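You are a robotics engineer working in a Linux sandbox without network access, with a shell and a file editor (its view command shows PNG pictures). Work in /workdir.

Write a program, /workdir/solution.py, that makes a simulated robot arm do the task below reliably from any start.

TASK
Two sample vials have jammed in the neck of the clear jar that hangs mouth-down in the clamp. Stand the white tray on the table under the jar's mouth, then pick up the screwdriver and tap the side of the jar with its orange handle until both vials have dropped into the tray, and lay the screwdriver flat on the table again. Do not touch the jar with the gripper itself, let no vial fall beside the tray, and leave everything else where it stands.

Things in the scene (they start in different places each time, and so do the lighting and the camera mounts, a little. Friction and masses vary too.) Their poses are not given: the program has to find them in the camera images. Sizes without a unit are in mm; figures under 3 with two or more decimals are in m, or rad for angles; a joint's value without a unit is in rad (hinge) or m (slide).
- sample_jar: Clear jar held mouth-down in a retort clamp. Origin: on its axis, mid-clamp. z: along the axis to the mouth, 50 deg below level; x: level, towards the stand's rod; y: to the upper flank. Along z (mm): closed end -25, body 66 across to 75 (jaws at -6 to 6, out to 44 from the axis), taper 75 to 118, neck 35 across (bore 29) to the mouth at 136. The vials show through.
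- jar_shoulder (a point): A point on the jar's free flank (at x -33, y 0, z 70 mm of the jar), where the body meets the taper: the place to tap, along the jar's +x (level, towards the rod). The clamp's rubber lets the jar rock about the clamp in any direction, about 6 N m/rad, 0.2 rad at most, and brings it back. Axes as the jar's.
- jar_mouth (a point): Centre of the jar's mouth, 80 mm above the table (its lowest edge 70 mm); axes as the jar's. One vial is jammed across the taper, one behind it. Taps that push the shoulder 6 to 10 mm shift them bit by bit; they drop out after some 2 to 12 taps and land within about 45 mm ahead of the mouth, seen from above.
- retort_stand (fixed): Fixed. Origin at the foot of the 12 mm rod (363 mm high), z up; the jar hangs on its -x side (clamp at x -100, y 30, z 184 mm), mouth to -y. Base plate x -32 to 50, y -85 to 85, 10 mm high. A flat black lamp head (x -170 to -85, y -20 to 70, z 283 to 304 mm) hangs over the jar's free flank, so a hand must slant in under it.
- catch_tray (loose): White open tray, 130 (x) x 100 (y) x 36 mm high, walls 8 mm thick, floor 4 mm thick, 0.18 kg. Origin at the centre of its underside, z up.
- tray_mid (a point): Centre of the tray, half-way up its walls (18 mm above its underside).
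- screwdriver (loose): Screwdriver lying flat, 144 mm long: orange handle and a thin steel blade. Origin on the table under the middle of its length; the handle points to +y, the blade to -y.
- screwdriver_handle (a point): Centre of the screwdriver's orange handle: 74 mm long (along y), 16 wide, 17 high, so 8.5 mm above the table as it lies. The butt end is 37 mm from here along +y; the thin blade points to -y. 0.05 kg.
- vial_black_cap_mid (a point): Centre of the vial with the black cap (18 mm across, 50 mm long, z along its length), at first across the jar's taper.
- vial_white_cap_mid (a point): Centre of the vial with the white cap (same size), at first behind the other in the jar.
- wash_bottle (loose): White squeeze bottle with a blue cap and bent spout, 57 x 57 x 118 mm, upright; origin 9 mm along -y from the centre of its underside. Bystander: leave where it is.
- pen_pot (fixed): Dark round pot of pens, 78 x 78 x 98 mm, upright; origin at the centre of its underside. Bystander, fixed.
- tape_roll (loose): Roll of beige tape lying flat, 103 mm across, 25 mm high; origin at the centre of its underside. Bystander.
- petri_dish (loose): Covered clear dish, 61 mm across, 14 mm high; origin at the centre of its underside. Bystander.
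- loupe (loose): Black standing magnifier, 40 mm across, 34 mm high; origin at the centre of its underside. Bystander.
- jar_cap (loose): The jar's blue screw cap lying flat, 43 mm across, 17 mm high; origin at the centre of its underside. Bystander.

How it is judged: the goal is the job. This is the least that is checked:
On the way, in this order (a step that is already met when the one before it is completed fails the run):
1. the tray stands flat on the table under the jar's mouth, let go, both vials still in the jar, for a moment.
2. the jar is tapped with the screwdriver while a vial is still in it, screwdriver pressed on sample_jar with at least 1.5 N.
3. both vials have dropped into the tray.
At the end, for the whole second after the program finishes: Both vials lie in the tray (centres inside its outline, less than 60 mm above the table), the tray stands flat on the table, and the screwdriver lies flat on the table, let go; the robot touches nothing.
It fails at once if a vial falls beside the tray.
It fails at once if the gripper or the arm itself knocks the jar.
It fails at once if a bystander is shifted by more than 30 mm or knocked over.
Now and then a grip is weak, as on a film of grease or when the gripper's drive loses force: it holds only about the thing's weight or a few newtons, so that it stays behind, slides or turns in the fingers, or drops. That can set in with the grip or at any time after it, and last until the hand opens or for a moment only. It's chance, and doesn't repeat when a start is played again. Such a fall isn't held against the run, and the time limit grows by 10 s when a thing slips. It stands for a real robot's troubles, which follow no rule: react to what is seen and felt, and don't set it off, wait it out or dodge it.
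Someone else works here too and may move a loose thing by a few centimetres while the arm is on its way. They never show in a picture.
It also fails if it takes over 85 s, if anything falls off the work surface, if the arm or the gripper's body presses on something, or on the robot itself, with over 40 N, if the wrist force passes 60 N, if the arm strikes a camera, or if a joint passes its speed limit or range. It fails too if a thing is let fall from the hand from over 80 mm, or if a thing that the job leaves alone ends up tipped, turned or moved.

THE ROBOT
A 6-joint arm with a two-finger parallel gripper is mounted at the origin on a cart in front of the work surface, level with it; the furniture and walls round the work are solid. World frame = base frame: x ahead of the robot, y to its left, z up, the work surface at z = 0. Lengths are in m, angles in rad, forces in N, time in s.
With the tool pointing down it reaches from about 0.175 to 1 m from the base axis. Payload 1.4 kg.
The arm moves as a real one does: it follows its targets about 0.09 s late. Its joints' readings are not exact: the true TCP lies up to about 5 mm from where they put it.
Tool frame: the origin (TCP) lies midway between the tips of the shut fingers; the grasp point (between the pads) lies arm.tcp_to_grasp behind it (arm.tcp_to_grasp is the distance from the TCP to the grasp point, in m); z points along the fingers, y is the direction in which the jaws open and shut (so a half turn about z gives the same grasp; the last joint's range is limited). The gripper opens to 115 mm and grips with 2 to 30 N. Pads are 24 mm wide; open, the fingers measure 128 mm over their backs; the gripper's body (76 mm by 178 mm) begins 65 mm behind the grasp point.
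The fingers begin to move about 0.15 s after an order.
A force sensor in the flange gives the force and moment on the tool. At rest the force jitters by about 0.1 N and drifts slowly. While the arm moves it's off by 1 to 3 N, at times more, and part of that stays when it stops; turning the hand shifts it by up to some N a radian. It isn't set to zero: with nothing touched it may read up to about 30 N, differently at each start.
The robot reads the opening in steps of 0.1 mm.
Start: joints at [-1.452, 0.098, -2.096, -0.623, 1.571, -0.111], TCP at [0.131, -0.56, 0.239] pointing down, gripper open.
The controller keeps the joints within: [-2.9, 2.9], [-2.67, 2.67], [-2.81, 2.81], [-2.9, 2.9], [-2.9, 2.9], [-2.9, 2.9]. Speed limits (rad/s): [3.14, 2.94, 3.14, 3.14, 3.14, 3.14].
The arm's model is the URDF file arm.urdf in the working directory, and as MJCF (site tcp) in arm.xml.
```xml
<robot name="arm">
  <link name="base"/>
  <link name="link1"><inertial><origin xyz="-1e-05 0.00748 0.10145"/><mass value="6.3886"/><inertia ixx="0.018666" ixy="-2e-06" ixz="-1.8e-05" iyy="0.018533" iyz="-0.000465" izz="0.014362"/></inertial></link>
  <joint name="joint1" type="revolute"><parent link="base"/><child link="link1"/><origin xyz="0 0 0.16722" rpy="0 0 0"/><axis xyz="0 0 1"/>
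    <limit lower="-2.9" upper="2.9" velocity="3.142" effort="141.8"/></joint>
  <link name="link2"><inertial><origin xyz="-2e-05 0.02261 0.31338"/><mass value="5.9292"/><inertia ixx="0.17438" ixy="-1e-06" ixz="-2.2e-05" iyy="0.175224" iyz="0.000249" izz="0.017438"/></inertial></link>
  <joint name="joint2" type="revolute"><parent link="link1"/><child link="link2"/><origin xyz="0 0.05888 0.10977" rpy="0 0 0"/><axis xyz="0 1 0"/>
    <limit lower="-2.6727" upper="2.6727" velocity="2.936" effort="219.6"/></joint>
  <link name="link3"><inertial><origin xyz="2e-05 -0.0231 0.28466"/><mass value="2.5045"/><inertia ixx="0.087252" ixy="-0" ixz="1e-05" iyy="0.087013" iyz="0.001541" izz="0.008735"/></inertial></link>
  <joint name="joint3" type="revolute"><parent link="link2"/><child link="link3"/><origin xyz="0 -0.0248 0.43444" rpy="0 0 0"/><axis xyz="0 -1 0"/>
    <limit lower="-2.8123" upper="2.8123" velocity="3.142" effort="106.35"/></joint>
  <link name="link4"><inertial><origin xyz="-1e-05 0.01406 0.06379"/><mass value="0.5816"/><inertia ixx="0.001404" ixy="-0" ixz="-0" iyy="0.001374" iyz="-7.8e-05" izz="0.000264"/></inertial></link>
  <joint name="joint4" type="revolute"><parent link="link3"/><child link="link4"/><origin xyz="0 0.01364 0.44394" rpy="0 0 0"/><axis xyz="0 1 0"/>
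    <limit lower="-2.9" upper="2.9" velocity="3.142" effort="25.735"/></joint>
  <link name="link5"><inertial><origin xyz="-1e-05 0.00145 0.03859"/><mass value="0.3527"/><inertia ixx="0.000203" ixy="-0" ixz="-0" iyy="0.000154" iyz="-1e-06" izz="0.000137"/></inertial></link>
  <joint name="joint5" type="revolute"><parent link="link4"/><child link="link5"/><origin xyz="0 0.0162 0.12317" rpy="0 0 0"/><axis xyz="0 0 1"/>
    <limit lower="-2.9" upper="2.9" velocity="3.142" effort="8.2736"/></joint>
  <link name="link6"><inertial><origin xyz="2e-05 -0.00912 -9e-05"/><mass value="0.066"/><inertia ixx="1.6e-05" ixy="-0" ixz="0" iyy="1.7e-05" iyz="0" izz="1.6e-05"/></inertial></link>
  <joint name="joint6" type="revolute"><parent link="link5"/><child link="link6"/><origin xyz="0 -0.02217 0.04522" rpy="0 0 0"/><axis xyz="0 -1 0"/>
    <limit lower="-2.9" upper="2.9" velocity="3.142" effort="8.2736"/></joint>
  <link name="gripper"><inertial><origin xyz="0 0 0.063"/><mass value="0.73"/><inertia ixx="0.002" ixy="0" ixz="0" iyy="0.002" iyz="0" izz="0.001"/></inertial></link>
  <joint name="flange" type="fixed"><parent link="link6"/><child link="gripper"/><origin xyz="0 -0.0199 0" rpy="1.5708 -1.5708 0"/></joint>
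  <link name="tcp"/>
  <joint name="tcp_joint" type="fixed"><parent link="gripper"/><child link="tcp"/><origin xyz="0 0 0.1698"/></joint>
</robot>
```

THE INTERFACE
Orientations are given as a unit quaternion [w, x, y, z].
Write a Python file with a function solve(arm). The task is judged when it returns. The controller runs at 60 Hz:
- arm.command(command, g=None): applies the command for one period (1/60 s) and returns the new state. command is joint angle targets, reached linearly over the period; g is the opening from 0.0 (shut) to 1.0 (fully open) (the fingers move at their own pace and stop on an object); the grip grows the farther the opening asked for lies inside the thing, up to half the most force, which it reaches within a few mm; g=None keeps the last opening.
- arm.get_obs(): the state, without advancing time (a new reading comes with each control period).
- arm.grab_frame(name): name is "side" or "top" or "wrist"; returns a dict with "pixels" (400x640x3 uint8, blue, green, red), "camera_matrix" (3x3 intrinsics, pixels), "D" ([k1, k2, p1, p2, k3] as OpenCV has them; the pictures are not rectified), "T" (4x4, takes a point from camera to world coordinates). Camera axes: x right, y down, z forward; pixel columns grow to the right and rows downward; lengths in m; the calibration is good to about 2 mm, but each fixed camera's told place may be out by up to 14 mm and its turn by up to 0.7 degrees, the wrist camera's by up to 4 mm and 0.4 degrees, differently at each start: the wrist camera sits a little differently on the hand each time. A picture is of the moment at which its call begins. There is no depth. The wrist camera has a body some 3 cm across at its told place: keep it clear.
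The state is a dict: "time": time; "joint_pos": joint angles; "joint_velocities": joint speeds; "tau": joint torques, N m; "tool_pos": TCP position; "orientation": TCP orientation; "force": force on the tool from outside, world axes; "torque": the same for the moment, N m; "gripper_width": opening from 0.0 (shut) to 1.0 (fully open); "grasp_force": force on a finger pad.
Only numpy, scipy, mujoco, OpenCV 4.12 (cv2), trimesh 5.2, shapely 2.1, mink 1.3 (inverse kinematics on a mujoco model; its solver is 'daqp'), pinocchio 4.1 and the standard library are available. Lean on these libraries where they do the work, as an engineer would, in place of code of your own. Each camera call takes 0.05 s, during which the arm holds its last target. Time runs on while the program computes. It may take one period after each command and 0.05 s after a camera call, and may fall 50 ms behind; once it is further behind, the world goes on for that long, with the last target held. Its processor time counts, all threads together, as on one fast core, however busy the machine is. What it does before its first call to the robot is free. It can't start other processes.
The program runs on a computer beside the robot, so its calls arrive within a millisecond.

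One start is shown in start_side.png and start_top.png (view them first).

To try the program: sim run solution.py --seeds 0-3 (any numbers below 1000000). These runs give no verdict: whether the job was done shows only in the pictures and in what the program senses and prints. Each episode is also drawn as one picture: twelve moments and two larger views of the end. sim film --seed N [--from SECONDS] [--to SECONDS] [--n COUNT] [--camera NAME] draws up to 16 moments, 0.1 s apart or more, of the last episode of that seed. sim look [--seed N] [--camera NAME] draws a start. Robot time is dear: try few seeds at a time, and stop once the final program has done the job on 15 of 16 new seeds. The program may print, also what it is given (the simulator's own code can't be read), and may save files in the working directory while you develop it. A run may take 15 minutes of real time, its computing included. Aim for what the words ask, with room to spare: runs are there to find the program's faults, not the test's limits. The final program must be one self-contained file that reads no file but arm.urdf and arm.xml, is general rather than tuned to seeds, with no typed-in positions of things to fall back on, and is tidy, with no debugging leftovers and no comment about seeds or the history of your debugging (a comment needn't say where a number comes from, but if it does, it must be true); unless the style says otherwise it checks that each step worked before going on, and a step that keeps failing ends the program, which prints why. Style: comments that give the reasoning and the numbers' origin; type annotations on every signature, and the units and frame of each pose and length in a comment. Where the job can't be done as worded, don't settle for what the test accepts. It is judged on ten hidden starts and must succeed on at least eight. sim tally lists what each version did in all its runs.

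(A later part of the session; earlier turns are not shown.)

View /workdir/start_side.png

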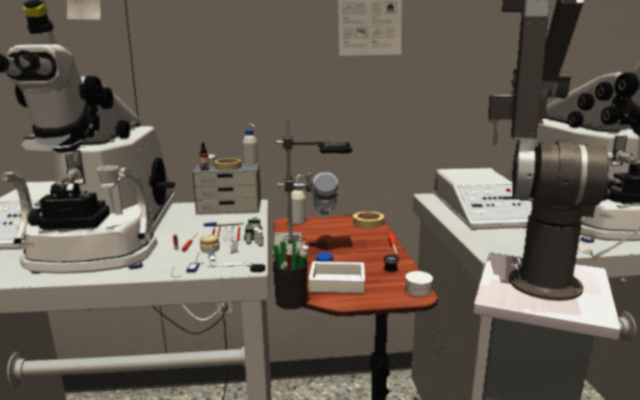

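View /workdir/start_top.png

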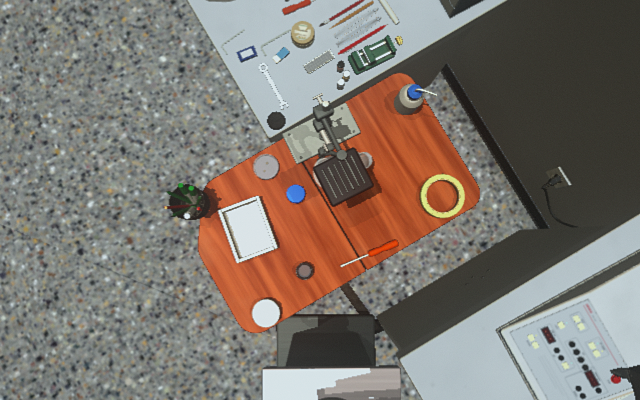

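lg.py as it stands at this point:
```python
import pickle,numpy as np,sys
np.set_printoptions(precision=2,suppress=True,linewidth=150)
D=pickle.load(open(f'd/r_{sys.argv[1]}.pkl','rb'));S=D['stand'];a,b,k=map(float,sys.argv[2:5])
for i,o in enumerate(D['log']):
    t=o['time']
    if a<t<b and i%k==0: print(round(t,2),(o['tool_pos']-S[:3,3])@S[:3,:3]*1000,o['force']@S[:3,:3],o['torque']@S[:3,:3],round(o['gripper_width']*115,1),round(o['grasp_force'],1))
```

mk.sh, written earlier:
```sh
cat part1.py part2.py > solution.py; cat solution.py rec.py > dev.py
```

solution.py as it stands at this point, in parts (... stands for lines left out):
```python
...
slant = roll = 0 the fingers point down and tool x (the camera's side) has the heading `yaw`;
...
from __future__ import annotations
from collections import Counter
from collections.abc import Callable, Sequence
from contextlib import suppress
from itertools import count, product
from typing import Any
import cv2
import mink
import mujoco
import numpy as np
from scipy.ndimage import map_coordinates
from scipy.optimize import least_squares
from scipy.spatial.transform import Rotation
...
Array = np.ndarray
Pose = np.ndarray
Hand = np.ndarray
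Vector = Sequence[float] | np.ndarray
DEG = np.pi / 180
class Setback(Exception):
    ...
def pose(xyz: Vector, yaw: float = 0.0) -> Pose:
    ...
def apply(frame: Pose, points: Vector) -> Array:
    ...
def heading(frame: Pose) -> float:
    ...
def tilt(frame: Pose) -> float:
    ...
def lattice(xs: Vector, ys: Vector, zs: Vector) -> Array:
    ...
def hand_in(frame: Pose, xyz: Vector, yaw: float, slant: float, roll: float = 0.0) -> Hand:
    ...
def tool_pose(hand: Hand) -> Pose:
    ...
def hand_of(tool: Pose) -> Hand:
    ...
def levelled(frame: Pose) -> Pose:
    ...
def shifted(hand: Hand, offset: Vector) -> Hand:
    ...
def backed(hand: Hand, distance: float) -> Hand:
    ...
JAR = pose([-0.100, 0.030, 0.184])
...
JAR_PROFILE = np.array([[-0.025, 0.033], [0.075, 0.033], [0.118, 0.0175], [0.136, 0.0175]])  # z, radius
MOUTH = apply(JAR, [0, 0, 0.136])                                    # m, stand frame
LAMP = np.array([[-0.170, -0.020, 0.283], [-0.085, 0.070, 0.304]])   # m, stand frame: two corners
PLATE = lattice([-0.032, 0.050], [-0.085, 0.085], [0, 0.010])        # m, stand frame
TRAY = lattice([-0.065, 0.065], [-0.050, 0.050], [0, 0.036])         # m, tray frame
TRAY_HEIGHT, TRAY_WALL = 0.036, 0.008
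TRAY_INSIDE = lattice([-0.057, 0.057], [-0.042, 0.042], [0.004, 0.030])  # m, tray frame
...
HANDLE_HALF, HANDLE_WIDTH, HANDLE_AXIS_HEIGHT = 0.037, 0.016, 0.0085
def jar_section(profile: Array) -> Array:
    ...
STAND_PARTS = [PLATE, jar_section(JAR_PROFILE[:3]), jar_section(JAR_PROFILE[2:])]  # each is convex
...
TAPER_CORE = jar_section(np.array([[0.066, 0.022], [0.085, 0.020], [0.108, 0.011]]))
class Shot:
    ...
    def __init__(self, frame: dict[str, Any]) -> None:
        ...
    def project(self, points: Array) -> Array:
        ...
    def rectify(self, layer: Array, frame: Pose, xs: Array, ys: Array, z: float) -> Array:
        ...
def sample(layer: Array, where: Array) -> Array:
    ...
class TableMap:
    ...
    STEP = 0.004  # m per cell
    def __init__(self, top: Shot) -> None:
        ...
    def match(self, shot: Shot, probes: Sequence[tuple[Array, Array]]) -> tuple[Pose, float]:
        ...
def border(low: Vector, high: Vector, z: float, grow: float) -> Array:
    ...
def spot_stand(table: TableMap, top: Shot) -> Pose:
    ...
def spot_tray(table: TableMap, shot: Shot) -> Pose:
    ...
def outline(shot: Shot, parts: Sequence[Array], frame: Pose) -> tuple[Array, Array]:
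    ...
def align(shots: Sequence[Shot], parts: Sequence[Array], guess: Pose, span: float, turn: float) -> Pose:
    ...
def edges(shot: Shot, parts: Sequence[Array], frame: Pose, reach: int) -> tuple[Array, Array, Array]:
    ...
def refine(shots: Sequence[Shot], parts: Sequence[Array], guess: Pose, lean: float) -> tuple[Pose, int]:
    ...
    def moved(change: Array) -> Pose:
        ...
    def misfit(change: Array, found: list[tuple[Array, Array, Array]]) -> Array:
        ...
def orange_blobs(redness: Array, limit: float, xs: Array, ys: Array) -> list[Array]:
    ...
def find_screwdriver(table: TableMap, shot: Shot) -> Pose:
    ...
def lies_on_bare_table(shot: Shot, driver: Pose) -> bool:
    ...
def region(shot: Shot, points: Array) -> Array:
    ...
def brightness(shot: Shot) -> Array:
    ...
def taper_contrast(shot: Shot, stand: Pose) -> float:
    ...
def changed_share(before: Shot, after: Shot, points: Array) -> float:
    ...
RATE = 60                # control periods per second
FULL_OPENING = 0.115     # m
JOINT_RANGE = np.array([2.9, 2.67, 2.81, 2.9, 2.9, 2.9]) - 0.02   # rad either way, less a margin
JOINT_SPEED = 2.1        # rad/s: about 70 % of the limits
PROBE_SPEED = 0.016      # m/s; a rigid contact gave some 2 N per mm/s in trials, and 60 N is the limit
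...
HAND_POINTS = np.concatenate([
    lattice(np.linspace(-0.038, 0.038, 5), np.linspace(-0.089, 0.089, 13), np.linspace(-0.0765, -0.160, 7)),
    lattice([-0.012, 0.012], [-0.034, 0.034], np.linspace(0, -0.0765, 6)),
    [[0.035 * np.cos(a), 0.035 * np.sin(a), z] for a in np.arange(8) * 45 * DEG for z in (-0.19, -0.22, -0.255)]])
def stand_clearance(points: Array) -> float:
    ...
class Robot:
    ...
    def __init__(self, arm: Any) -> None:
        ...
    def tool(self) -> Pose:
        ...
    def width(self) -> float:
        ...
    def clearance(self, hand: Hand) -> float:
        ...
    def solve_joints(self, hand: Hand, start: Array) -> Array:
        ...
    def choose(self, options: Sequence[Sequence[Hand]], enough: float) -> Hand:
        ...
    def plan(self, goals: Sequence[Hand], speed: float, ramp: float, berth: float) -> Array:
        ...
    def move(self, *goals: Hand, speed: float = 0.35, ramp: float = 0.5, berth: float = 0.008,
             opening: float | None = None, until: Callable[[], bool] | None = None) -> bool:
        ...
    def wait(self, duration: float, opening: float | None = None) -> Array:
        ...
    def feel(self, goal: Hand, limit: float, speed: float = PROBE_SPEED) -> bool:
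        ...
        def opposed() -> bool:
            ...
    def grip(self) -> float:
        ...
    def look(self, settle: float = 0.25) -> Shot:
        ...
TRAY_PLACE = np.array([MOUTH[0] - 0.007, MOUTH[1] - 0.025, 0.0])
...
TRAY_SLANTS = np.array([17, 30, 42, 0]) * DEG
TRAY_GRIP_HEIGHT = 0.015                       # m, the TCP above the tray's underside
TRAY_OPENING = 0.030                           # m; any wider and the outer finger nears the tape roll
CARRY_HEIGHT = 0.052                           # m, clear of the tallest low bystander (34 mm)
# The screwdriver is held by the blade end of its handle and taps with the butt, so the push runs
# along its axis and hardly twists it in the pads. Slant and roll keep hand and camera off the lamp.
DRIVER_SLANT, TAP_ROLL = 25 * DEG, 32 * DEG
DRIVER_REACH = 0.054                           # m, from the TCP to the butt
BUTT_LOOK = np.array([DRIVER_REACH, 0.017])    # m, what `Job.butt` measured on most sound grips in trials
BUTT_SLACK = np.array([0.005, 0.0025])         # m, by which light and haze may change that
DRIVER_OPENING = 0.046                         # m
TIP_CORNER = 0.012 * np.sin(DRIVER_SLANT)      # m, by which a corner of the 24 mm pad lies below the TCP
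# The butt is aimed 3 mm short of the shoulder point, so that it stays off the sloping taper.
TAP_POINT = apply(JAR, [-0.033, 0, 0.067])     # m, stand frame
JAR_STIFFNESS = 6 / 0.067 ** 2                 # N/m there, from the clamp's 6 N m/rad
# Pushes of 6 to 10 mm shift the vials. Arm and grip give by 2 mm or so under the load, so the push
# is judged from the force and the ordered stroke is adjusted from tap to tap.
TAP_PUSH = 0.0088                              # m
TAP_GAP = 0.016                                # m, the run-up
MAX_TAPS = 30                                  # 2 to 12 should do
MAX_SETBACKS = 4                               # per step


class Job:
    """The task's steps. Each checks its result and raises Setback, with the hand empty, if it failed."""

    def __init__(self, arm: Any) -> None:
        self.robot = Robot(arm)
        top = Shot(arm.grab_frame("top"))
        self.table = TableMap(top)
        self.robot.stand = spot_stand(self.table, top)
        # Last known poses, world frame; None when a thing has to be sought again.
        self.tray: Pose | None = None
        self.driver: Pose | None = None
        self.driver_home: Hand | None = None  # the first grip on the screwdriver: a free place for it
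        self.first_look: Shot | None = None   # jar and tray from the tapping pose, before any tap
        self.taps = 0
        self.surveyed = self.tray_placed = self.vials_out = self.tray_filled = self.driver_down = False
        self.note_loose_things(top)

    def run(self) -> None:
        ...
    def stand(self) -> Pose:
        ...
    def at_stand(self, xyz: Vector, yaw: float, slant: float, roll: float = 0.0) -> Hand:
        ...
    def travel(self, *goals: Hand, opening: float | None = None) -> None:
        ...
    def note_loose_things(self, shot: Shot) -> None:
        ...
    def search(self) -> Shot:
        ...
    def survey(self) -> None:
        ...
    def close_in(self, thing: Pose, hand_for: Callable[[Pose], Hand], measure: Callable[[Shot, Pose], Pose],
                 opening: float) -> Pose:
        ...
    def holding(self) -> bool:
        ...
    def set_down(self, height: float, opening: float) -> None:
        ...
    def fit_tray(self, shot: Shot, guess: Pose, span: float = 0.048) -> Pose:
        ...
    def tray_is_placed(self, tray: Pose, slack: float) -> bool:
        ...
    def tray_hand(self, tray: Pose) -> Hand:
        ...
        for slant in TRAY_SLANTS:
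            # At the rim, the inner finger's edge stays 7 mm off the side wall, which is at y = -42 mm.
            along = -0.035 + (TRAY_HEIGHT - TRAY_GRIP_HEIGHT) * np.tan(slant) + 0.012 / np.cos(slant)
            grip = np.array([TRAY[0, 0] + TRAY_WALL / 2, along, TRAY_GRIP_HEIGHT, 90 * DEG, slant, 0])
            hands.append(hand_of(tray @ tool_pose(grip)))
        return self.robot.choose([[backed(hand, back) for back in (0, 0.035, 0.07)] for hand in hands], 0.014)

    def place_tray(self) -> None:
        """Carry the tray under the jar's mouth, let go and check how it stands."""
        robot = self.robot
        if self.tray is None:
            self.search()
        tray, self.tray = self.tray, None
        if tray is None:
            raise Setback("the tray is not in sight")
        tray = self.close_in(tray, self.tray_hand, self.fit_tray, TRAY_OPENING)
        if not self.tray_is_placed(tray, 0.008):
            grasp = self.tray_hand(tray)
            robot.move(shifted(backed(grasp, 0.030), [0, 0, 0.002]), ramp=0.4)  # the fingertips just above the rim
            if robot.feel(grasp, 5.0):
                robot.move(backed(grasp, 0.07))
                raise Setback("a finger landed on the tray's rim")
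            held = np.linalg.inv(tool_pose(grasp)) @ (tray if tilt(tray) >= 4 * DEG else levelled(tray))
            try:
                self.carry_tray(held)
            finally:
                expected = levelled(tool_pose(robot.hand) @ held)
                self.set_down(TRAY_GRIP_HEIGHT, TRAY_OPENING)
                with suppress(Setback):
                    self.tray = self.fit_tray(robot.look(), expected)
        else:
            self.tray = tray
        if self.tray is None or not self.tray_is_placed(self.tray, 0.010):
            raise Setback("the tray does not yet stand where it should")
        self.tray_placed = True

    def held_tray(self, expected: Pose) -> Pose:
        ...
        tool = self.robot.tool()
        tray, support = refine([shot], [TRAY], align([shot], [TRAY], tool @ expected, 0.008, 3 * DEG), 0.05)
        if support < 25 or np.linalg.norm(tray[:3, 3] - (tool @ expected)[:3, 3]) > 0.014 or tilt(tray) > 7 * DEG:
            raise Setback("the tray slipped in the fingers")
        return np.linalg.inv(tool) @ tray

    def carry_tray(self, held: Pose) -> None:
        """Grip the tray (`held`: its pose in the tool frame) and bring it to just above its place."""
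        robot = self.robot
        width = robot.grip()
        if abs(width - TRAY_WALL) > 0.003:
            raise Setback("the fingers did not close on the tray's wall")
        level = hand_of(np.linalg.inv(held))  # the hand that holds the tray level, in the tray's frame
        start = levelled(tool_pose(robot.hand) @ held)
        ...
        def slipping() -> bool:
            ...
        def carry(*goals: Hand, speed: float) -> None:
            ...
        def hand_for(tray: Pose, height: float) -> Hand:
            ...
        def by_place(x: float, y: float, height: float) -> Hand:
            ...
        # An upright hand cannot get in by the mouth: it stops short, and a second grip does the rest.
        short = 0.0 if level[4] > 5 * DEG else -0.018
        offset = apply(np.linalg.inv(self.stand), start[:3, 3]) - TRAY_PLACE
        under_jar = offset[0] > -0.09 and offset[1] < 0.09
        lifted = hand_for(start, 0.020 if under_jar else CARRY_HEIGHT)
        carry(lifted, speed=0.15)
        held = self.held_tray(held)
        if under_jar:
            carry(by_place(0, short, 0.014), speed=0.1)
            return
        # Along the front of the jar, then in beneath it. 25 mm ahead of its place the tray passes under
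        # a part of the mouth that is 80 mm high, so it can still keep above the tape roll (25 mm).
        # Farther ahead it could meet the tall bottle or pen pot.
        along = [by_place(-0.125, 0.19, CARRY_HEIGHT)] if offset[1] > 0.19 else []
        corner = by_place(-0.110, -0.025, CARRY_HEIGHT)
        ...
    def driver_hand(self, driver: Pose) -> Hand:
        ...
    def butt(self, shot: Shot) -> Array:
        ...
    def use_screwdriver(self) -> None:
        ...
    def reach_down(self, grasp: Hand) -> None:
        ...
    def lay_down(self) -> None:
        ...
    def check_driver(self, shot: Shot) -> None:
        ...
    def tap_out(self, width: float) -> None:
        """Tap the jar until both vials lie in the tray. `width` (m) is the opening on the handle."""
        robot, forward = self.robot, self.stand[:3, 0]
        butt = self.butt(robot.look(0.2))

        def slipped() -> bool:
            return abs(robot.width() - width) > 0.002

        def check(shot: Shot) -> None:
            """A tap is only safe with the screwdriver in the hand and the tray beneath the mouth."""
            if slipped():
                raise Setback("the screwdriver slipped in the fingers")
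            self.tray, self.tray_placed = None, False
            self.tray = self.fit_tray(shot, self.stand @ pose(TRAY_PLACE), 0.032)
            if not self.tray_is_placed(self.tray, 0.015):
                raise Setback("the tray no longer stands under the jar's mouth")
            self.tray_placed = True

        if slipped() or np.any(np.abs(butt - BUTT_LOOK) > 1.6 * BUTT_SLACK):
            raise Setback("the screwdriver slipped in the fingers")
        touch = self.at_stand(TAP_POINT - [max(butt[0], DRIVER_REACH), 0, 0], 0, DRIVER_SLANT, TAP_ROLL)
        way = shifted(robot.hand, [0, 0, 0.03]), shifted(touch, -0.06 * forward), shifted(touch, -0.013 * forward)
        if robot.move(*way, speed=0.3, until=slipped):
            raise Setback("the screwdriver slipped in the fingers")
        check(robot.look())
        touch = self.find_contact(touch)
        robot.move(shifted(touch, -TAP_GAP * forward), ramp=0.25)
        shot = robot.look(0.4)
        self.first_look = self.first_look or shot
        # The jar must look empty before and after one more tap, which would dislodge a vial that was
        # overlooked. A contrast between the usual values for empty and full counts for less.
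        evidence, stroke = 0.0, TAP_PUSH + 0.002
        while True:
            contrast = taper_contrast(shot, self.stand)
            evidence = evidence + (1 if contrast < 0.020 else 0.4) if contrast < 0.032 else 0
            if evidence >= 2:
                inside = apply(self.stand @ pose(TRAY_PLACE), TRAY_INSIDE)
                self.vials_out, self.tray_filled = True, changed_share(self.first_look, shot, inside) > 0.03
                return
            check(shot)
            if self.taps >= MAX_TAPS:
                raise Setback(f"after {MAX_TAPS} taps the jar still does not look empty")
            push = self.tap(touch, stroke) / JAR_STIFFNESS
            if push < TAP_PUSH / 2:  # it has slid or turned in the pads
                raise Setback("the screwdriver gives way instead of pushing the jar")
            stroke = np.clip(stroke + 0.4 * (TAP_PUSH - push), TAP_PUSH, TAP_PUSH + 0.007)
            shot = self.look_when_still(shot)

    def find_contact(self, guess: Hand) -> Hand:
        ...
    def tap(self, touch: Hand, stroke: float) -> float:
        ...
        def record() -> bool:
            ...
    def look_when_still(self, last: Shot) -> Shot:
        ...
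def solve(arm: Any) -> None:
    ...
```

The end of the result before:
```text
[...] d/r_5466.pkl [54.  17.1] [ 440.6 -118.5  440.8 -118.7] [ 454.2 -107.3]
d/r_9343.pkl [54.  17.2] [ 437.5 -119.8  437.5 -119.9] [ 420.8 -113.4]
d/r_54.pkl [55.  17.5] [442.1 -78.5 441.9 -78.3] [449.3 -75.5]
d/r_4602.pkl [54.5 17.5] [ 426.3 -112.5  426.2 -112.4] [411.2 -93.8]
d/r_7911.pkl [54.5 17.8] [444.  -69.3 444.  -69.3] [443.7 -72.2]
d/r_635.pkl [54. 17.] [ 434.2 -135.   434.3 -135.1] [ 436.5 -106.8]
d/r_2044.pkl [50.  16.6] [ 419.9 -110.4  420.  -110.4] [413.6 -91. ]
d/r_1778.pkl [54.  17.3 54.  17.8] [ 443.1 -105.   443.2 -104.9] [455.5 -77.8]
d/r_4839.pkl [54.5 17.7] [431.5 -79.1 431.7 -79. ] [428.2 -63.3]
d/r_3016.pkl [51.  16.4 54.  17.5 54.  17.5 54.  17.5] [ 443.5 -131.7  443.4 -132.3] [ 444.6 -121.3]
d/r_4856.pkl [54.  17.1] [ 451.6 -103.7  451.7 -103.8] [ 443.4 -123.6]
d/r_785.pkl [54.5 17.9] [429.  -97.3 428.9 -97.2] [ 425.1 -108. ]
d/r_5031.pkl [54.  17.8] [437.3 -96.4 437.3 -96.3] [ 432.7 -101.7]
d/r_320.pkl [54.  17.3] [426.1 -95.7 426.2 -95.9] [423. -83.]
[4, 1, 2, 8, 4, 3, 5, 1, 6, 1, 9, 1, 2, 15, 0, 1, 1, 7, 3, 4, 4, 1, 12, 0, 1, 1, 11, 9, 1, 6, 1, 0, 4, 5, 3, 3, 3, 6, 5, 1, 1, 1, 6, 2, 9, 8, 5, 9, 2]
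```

```bash
cd /workdir; python - <<'E'
import pickle,glob,numpy as np
for fn in glob.glob('d/r_[0-9]*'):
    D=pickle.load(open(fn,'rb')); L=D['log']; z=[round(b['tool_pos'][2]*1000,1) for a,b in zip(L,L[1:]) if a['grasp_force']<14<=b['grasp_force'] and 15<b['gripper_width']*115<19]; print(fn,z)
E
python lg.py 3016 22.3 25.3 4
```

```text
d/r_6443.pkl [np.float64(6.7)]
d/r_5856.pkl [np.float64(7.0)]
d/r_4508.pkl [np.float64(7.0)]
d/r_2581.pkl [np.float64(6.4)]
d/r_5466.pkl [np.float64(7.1)]
d/r_9343.pkl [np.float64(7.0)]
d/r_54.pkl [np.float64(7.7)]
d/r_4602.pkl [np.float64(6.7)]
d/r_7911.pkl [np.float64(7.1)]
d/r_635.pkl [np.float64(7.1)]
d/r_2044.pkl [np.float64(7.3)]
d/r_1778.pkl [np.float64(7.1), np.float64(7.1)]
d/r_4839.pkl [np.float64(7.4)]
d/r_3016.pkl [np.float64(7.1), np.float64(16.9), np.float64(7.0), np.float64(7.0), np.float64(7.0)]
d/r_4856.pkl [np.float64(7.3)]
d/r_785.pkl [np.float64(6.7)]
d/r_5031.pkl [np.float64(6.7)]
d/r_320.pkl [np.float64(7.1)]
22.35 [-304.69  -56.58   24.24] [-1.87 -0.15  2.78] [0.31 0.12 0.08] 46.1 0.0
22.42 [-304.77  -56.53   22.99] [-1.96 -0.2   2.76] [0.33 0.11 0.07] 46.1 0.0
22.48 [-304.76  -56.5    21.9 ] [-2.   -0.34  3.19] [0.32 0.13 0.08] 46.1 0.0
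22.55 [-304.73  -56.52   20.88] [-2.28 -0.67  2.9 ] [0.31 0.11 0.06] 46.1 0.0
22.62 [-304.68  -56.54   19.86] [-1.69 -0.75  2.82] [0.3  0.12 0.07] 46.1 0.0
22.68 [-304.64  -56.57   18.82] [-1.89 -0.49  2.69] [0.31 0.13 0.07] 46.1 0.0
22.75 [-304.62  -56.58   17.76] [-1.79 -0.8   2.61] [0.29 0.11 0.06] 46.1 0.0
22.82 [-304.62  -56.58   16.69] [-1.1  -0.74  2.89] [0.3  0.1  0.04] 46.1 0.0
22.88 [-304.63  -56.58   15.62] [-1.52 -0.46  2.93] [0.32 0.11 0.06] 46.1 0.0
22.95 [-304.64  -56.57   14.54] [-1.39 -0.05  2.49] [0.32 0.11 0.06] 46.1 0.0
23.02 [-304.65  -56.56   13.46] [-1.82 -0.17  3.17] [0.33 0.11 0.06] 46.1 0.0
23.08 [-304.65  -56.56   12.39] [-1.4  -0.26  2.79] [0.33 0.11 0.07] 46.1 0.0
23.15 [-304.64  -56.57   11.32] [-1.41 -0.52  2.79] [0.31 0.11 0.05] 46.1 0.0
23.22 [-304.63  -56.57   10.27] [-2.02 -0.1   3.12] [0.31 0.12 0.07] 46.1 0.0
23.28 [-304.62  -56.58    9.21] [-1.8  -0.15  2.61] [0.32 0.12 0.07] 46.1 0.0
23.35 [-304.62  -56.58    8.15] [-1.67 -0.44  2.54] [0.31 0.12 0.07] 46.1 0.0
23.42 [-304.63  -56.58    7.07] [-1.9  -0.38  2.34] [0.31 0.13 0.08] 46.1 0.0
23.48 [-304.58  -56.62    6.12] [-2.48  0.27  6.38] [0.23 0.11 0.04] 46.1 1.8
23.55 [-304.46  -56.74    5.8 ] [-5.72  3.83 13.92] [ 0.31  0.46 -0.06] 45.9 5.5
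23.62 [-304.49  -56.7     5.82] [-4.66  2.38 10.55] [ 0.28  0.38 -0.05] 46.1 3.9
23.68 [-304.55  -56.64    6.11] [-3.33  0.51  5.  ] [0.31 0.2  0.05] 46.1 1.1
23.75 [-304.45  -56.63    6.62] [-2.3  -0.33  2.89] [0.32 0.13 0.09] 46.1 0.0
23.82 [-304.27  -56.74    7.17] [-2.19 -0.45  2.52] [0.3  0.13 0.08] 46.1 0.0
23.88 [-304.31  -56.72    7.24] [-2.11 -0.51  2.65] [0.3  0.13 0.08] 40.6 0.0
23.95 [-304.46  -56.63    7.14] [-2.11 -0.58  2.65] [0.3  0.13 0.08] 31.3 0.0
24.02 [-304.57  -56.56    7.09] [-2.26 -0.8   2.41] [0.3  0.13 0.07] 21.1 0.0
24.08 [-304.63  -56.5     7.07] [-1.76 -0.57  2.71] [0.29 0.09 0.07] 16.9 15.0
24.15 [-304.65  -56.49    7.08] [-1.74 -0.58  2.44] [0.32 0.11 0.07] 16.9 15.0
24.22 [-304.68  -56.47    7.09] [-1.82 -0.44  2.1 ] [0.34 0.14 0.07] 16.9 15.0
24.28 [-304.7   -56.45    7.14] [-1.82 -0.42  2.14] [0.36 0.15 0.07] 16.9 15.0
24.35 [-304.78  -56.41    7.34] [-2.01 -0.55  2.19] [0.36 0.14 0.08] 16.9 15.0
24.42 [-305.03  -56.25    8.44] [-1.99 -0.29  2.33] [0.35 0.13 0.08] 17.0 5.3
24.48 [-305.35  -56.06   11.99] [-2.02 -0.63  0.84] [0.32 0.12 0.07] 17.0 3.5
24.55 [-305.51  -55.94   18.88] [-1.54 -0.04  1.43] [0.37 0.12 0.06] 16.7 15.0
24.62 [-305.4   -56.     28.58] [-1.82 -0.38  1.02] [0.34 0.14 0.07] 16.7 15.0
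24.68 [-305.02  -56.24   39.51] [-2.35 -1.08  1.96] [0.32 0.13 0.06] 16.7 15.0
24.75 [-304.45  -56.58   49.58] [-1.37 -0.76  2.01] [0.32 0.14 0.06] 16.7 15.0
24.82 [-303.87  -56.94   56.93] [-1.72 -0.27  2.73] [0.34 0.11 0.05] 16.7 15.0
24.88 [-303.52  -57.15   60.35] [-1.6   0.01  2.7 ] [0.33 0.13 0.07] 16.7 15.0
24.95 [-303.79  -56.99   59.98] [-1.99 -0.38  2.15] [0.35 0.14 0.06] 16.7 15.0
25.02 [-304.59  -56.5    58.08] [-2.41 -0.85  2.69] [0.37 0.15 0.08] 16.7 15.0
25.08 [-305.29  -56.07   56.41] [-1.99 -0.14  1.9 ] [0.36 0.14 0.07] 16.7 15.0
25.2 [-305.5   -55.94   55.7 ] [-1.87 -0.06  2.21] [0.36 0.12 0.07] 16.7 15.0
25.27 [-305.39  -56.01   55.75] [-1.69  0.06  2.13] [0.36 0.13 0.06] 16.7 15.0
```

```bash
cd /workdir; sed -i 's/> 1.6 \* BUTT_SLACK/> BUTT_SLACK/; s/np.array(\[DRIVER_REACH, 0.017\])    #/np.array([DRIVER_REACH, 0.0174])   #/; s/measured on most sound grips/measured on sound grips/' part2.py; sh mk.sh; md5sum solution.py; sim run solution.py --seeds 2000,3000-3002 | tee f1.txt; sim run solution.py --seeds 3003-3007 | tee f2.txt
```

```text
587c601073a3867cce6b7ee636f23e29  solution.py
seed 2000: ran (50.33 s, 0.23 s of it while the program computed)
  peaks (forces smoothed over 0.04 s; joint_speed as a share of its limit): {'wrist_N': 11.5, 'joint_speed': 0.66}; upsets: ['catch_tray was moved 18 mm at 4.8 s']
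  printed:
    Setback at 12 s: the tray slipped in the fingers.
    Done after 6 taps: the jar is empty, the tray filled and the screwdriver laid down.
seed 3000: ran (42.89 s, 0.16 s of it while the program computed)
  peaks (forces smoothed over 0.04 s; joint_speed as a share of its limit): {'wrist_N': 17.97, 'joint_speed': 0.66}; upsets: ['catch_tray was moved 17 mm at 4.7 s']
  printed:
    Done after 6 taps: the jar is empty, the tray filled and the screwdriver laid down.
seed 3001: ran (47.55 s, 0.2 s of it while the program computed)
  peaks (forces smoothed over 0.04 s; joint_speed as a share of its limit): {'wrist_N': 18.69, 'joint_speed': 0.66}
  printed:
    Done after 9 taps: the jar is empty, the tray filled and the screwdriver laid down.
seed 3002: ran (42.78 s, 0.16 s of it while the program computed)
  peaks (forces smoothed over 0.04 s; joint_speed as a share of its limit): {'wrist_N': 15.81, 'joint_speed': 0.66}
  printed:
    Done after 5 taps: the jar is empty, the tray filled and the screwdriver laid down.
seed 2000 drawn, picture: /workdir/pics/film_42_2000.png
seed 3000 drawn, picture: /workdir/pics/film_42_3000.png
seed 3001 drawn, picture: /workdir/pics/film_42_3001.png
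seed 3002 drawn, picture: /workdir/pics/film_42_3002.png
4 run
seed 3003: ran (58.54 s, 0.17 s of it while the program computed)
  peaks (forces smoothed over 0.04 s; joint_speed as a share of its limit): {'wrist_N': 19.42, 'joint_speed': 0.67}
  printed:
    Setback at 12 s: the tray slipped in the fingers.
    Done after 12 taps: the jar is empty, the tray filled and the screwdriver laid down.
seed 3004: ran (45.0 s, 0.17 s of it while the program computed)
  peaks (forces smoothed over 0.04 s; joint_speed as a share of its limit): {'wrist_N': 15.37, 'joint_speed': 0.66}
  printed:
    Done after 7 taps: the jar is empty, the tray filled and the screwdriver laid down.
seed 3005: ran (54.5 s, 0.25 s of it while the program computed)
  peaks (forces smoothed over 0.04 s; joint_speed as a share of its limit): {'wrist_N': 20.37, 'joint_speed': 0.66}; upsets: ['catch_tray was moved 35 mm at 5.0 s']
  printed:
    Setback at 12 s: the tray slipped in the fingers.
    Done after 9 taps: the jar is empty, the tray filled and the screwdriver laid down.
seed 3006: ran (47.22 s, 0.18 s of it while the program computed)
  peaks (forces smoothed over 0.04 s; joint_speed as a share of its limit): {'wrist_N': 19.09, 'joint_speed': 0.66}; upsets: ['catch_tray was moved 27 mm at 4.9 s']
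  printed:
    Done after 9 taps: the jar is empty, the tray filled and the screwdriver laid down.
seed 3007: ran (28.81 s, 0.29 s of it while the program computed)
  peaks (forces smoothed over 0.04 s; joint_speed as a share of its limit): {'wrist_N': 14.17, 'joint_speed': 0.65}; upsets: ['catch_tray was moved 22 mm at 5.5 s']
  printed:
    Setback at 9 s: a finger landed on the tray's rim.
    Setback at 15 s: a finger landed on the tray's rim.
    Setback at 21 s: a finger landed on the tray's rim.
    Giving up: a finger landed on the tray's rim.
seed 3003 drawn, picture: /workdir/pics/film_47_3003.png
seed 3004 drawn, picture: /workdir/pics/film_47_3004.png
seed 3005 drawn, picture: /workdir/pics/film_47_3005.png
seed 3006 drawn, picture: /workdir/pics/film_47_3006.png
seed 3007 drawn, picture: /workdir/pics/film_47_3007.png
5 run
```

```bash
cd /workdir; sim film --seed 3007 --from 6.5 --to 9.2 --n 12 --camera wrist; sim film --seed 3003 --from 9.3 --to 11.5 --n 8 --camera wrist;sim film --seed 3005 --from 9.3 --to 11.5 --n 8 --camera wrist; ls -t pics | head -3
```

View /workdir/pics/film_47_3007.png

```text
picture: /workdir/pics/part_2_3007.png
picture: /workdir/pics/part_3_3003.png
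picture: /workdir/pics/part_4_3005.png
part_4_3005.png
part_3_3003.png
part_2_3007.png
```

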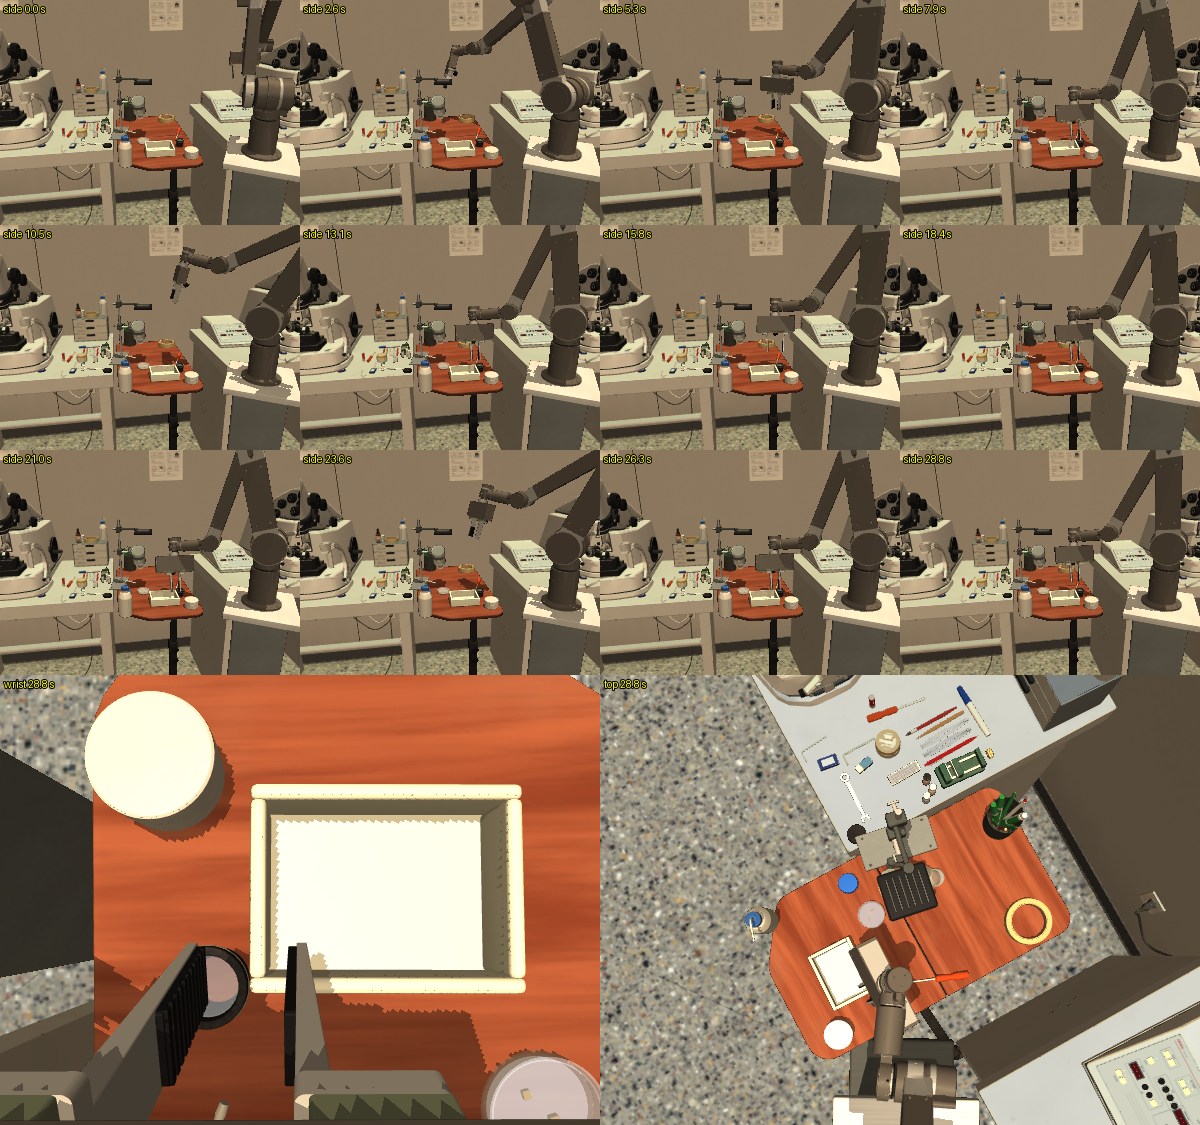

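View /workdir/pics/part_3_3003.png

View /workdir/pics/part_4_3005.png

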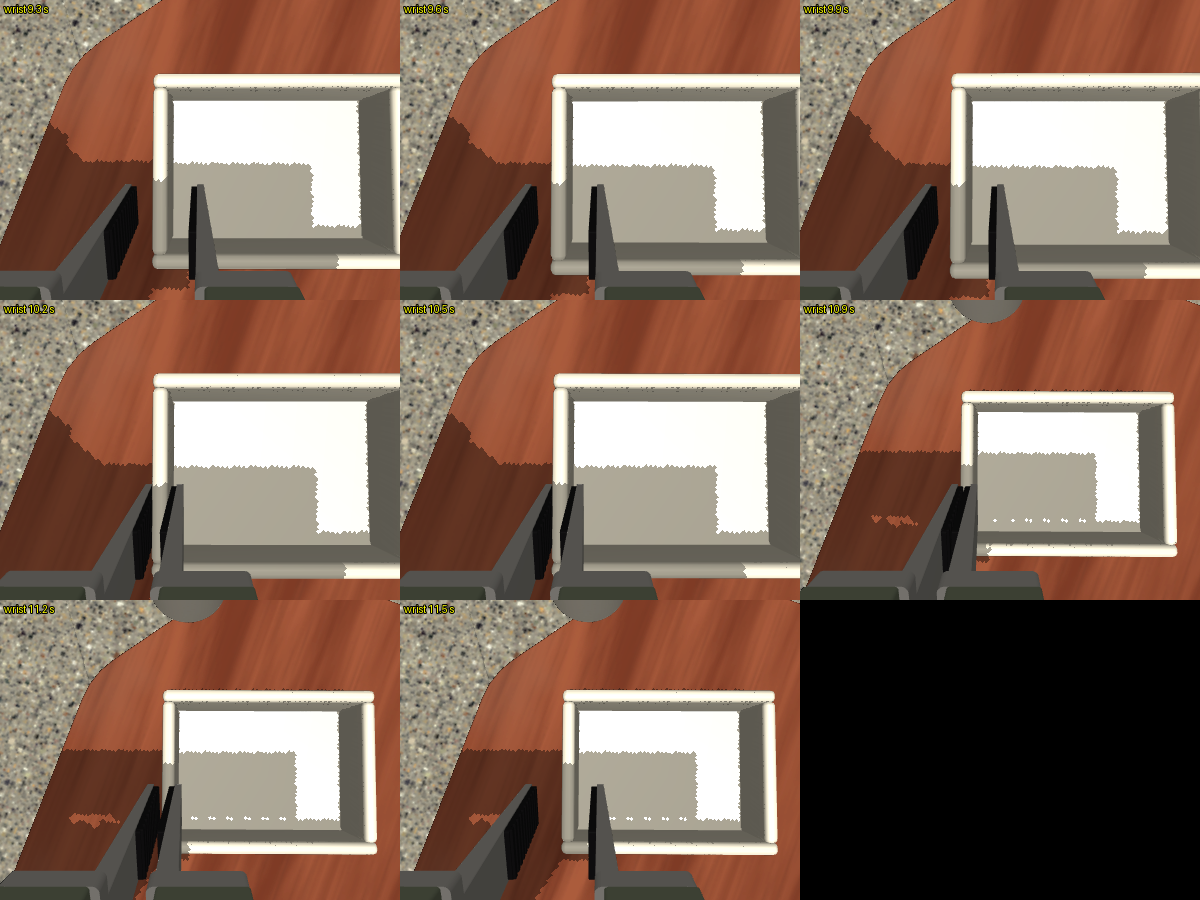

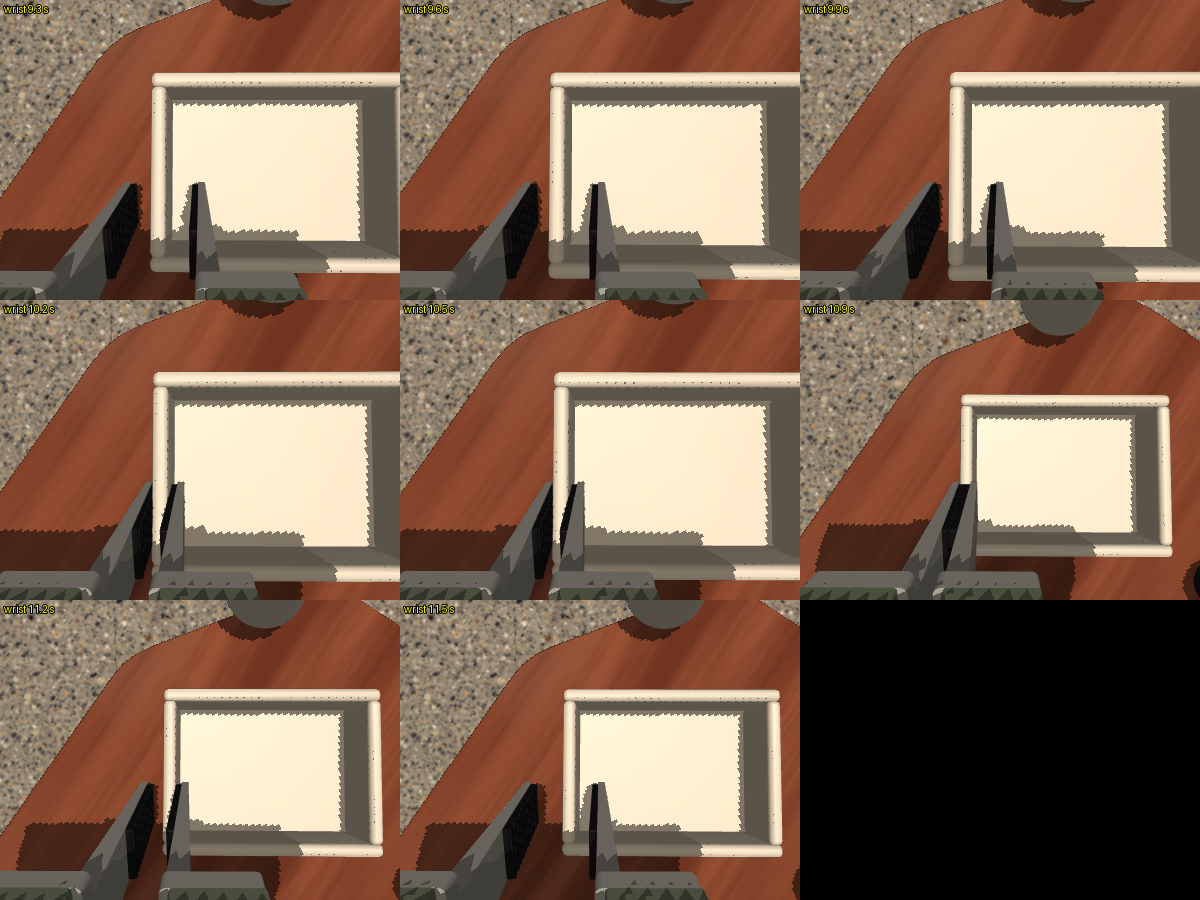

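```bash
cd /workdir; python - <<'E'
s=open('part2.py').read()
s=s.replace('''        self.driver_home: Hand | None = None  #''','''        self.aside: Pose | None = None        # where the tray must go first, if a neighbour blocks its grip
        self.driver_home: Hand | None = None  #''')
s=s.replace('''    def place_tray(self) -> None:''','''    def other_hand(self, tray: Pose) -> Hand:
        """The upright hand that grips the other end of the tray's near wall."""
        return hand_in(levelled(tray), [TRAY[0, 0] + TRAY_WALL / 2, 0.023, TRAY_GRIP_HEIGHT], 90 * DEG, 0)

    def find_room(self) -> Pose | None:
        """The nearest pose (world frame) with bare table for the tray and the outer finger; None if it has that."""
        shot = self.search()
        if self.tray is None:
            return None
        tray = levelled(self.fit_tray(shot, self.tray))
        free = np.maximum(shot.table, region(shot, apply(tray, TRAY * 1.06)))  # the tray is not in its own way
        # m, tray frame: its footprint with 8 mm to spare, and the outer finger's with 10 mm.
        needed = np.concatenate([lattice(np.linspace(-0.073, 0.073, 25), np.linspace(-0.058, 0.058, 20), [0]),
                                 lattice(np.linspace(-0.093, -0.073, 5), np.linspace(-0.048, 0.008, 11), [0])])
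        steps = np.linspace(-0.045, 0.045, 7)
        moves = sorted(lattice(steps, steps, [0, -20 * DEG]), key=lambda move: np.linalg.norm(move * [1, 1, 0.05]))
        spots = [tray @ pose([x, y, 0], yaw) for x, y, yaw in moves]
        taken = [np.sum(~(sample(free, shot.project(apply(spot, needed))) > 0.5)) for spot in spots]
        roomy = [spot for spot, points in zip(spots, taken) if points == min(taken)]
        if roomy[0] is spots[0]:
            return None
        # A spot that allows the slanted grip saves gripping a third time.
        return next((spot for spot in roomy[:20] if self.tray_hand(spot)[4] > 5 * DEG), roomy[0])

    def place_tray(self) -> None:''')
s=s.replace('''        tray = self.close_in(tray, self.tray_hand, self.fit_tray, TRAY_OPENING)
''','''        hand_for = self.tray_hand if self.aside is None else self.other_hand
        tray = self.close_in(tray, hand_for, self.fit_tray, TRAY_OPENING)
''').replace("            grasp = self.tray_hand(tray)\n","            grasp = hand_for(tray)\n")
s=s.replace('''                raise Setback("a finger landed on the tray's rim")''','''                self.aside = self.find_room() if self.aside is None else None
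                raise Setback("a finger landed on the tray's rim or on a neighbour")''')
s=s.replace('''        if under_jar:
            carry(by_place''','''        if self.aside is not None:
            carry(hand_for(self.aside, CARRY_HEIGHT), speed=0.15)
            carry(hand_for(self.aside, 0.010), speed=0.15)
            self.aside = None
            return
        if under_jar:
            carry(by_place''')
s=s.replace('''and bring it to just above its place."""''','''and bring it to just above its next place."""''')
s=s.replace("MAX_SETBACKS = 4 ","MAX_SETBACKS = 6 ")
s=s.replace("    def other_hand(self, tray","    @staticmethod\n    def other_hand(tray")
open('part2.py','w').write(s)
E
sh mk.sh; awk 'length>120{print FNR}' solution.py; python t7.py 1 | grep -v '^[^|]*not yet[^|]*| Done'; sim run dev.py --seeds 3007
```

```text
seed 3007: ran (64.19 s, 0.42 s of it while the program computed)
  peaks (forces smoothed over 0.04 s; joint_speed as a share of its limit): {'wrist_N': 24.32, 'joint_speed': 0.66}; upsets: ['catch_tray was moved 22 mm at 5.5 s']
  printed:
    tag 6642
    Setback at 11 s: a finger landed on the tray's rim or on a neighbour.
    Setback at 22 s: the tray does not yet stand where it should.
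    Done after 8 taps: the jar is empty, the tray filled and the screwdriver laid down.
    survey@0.0 place_tray@4.2 search@9.3 place_tray@10.8 carry_tray@16.3 set_down@19.8 place_tray@22.4 carry_tray@27.0 set_down@32.8 use_screwdriver@35.6 tap_out@42.7 lay_down@57.1 set_down@59.9
seed 3007 drawn, picture: /workdir/pics/film_48_3007.png
1 run
```

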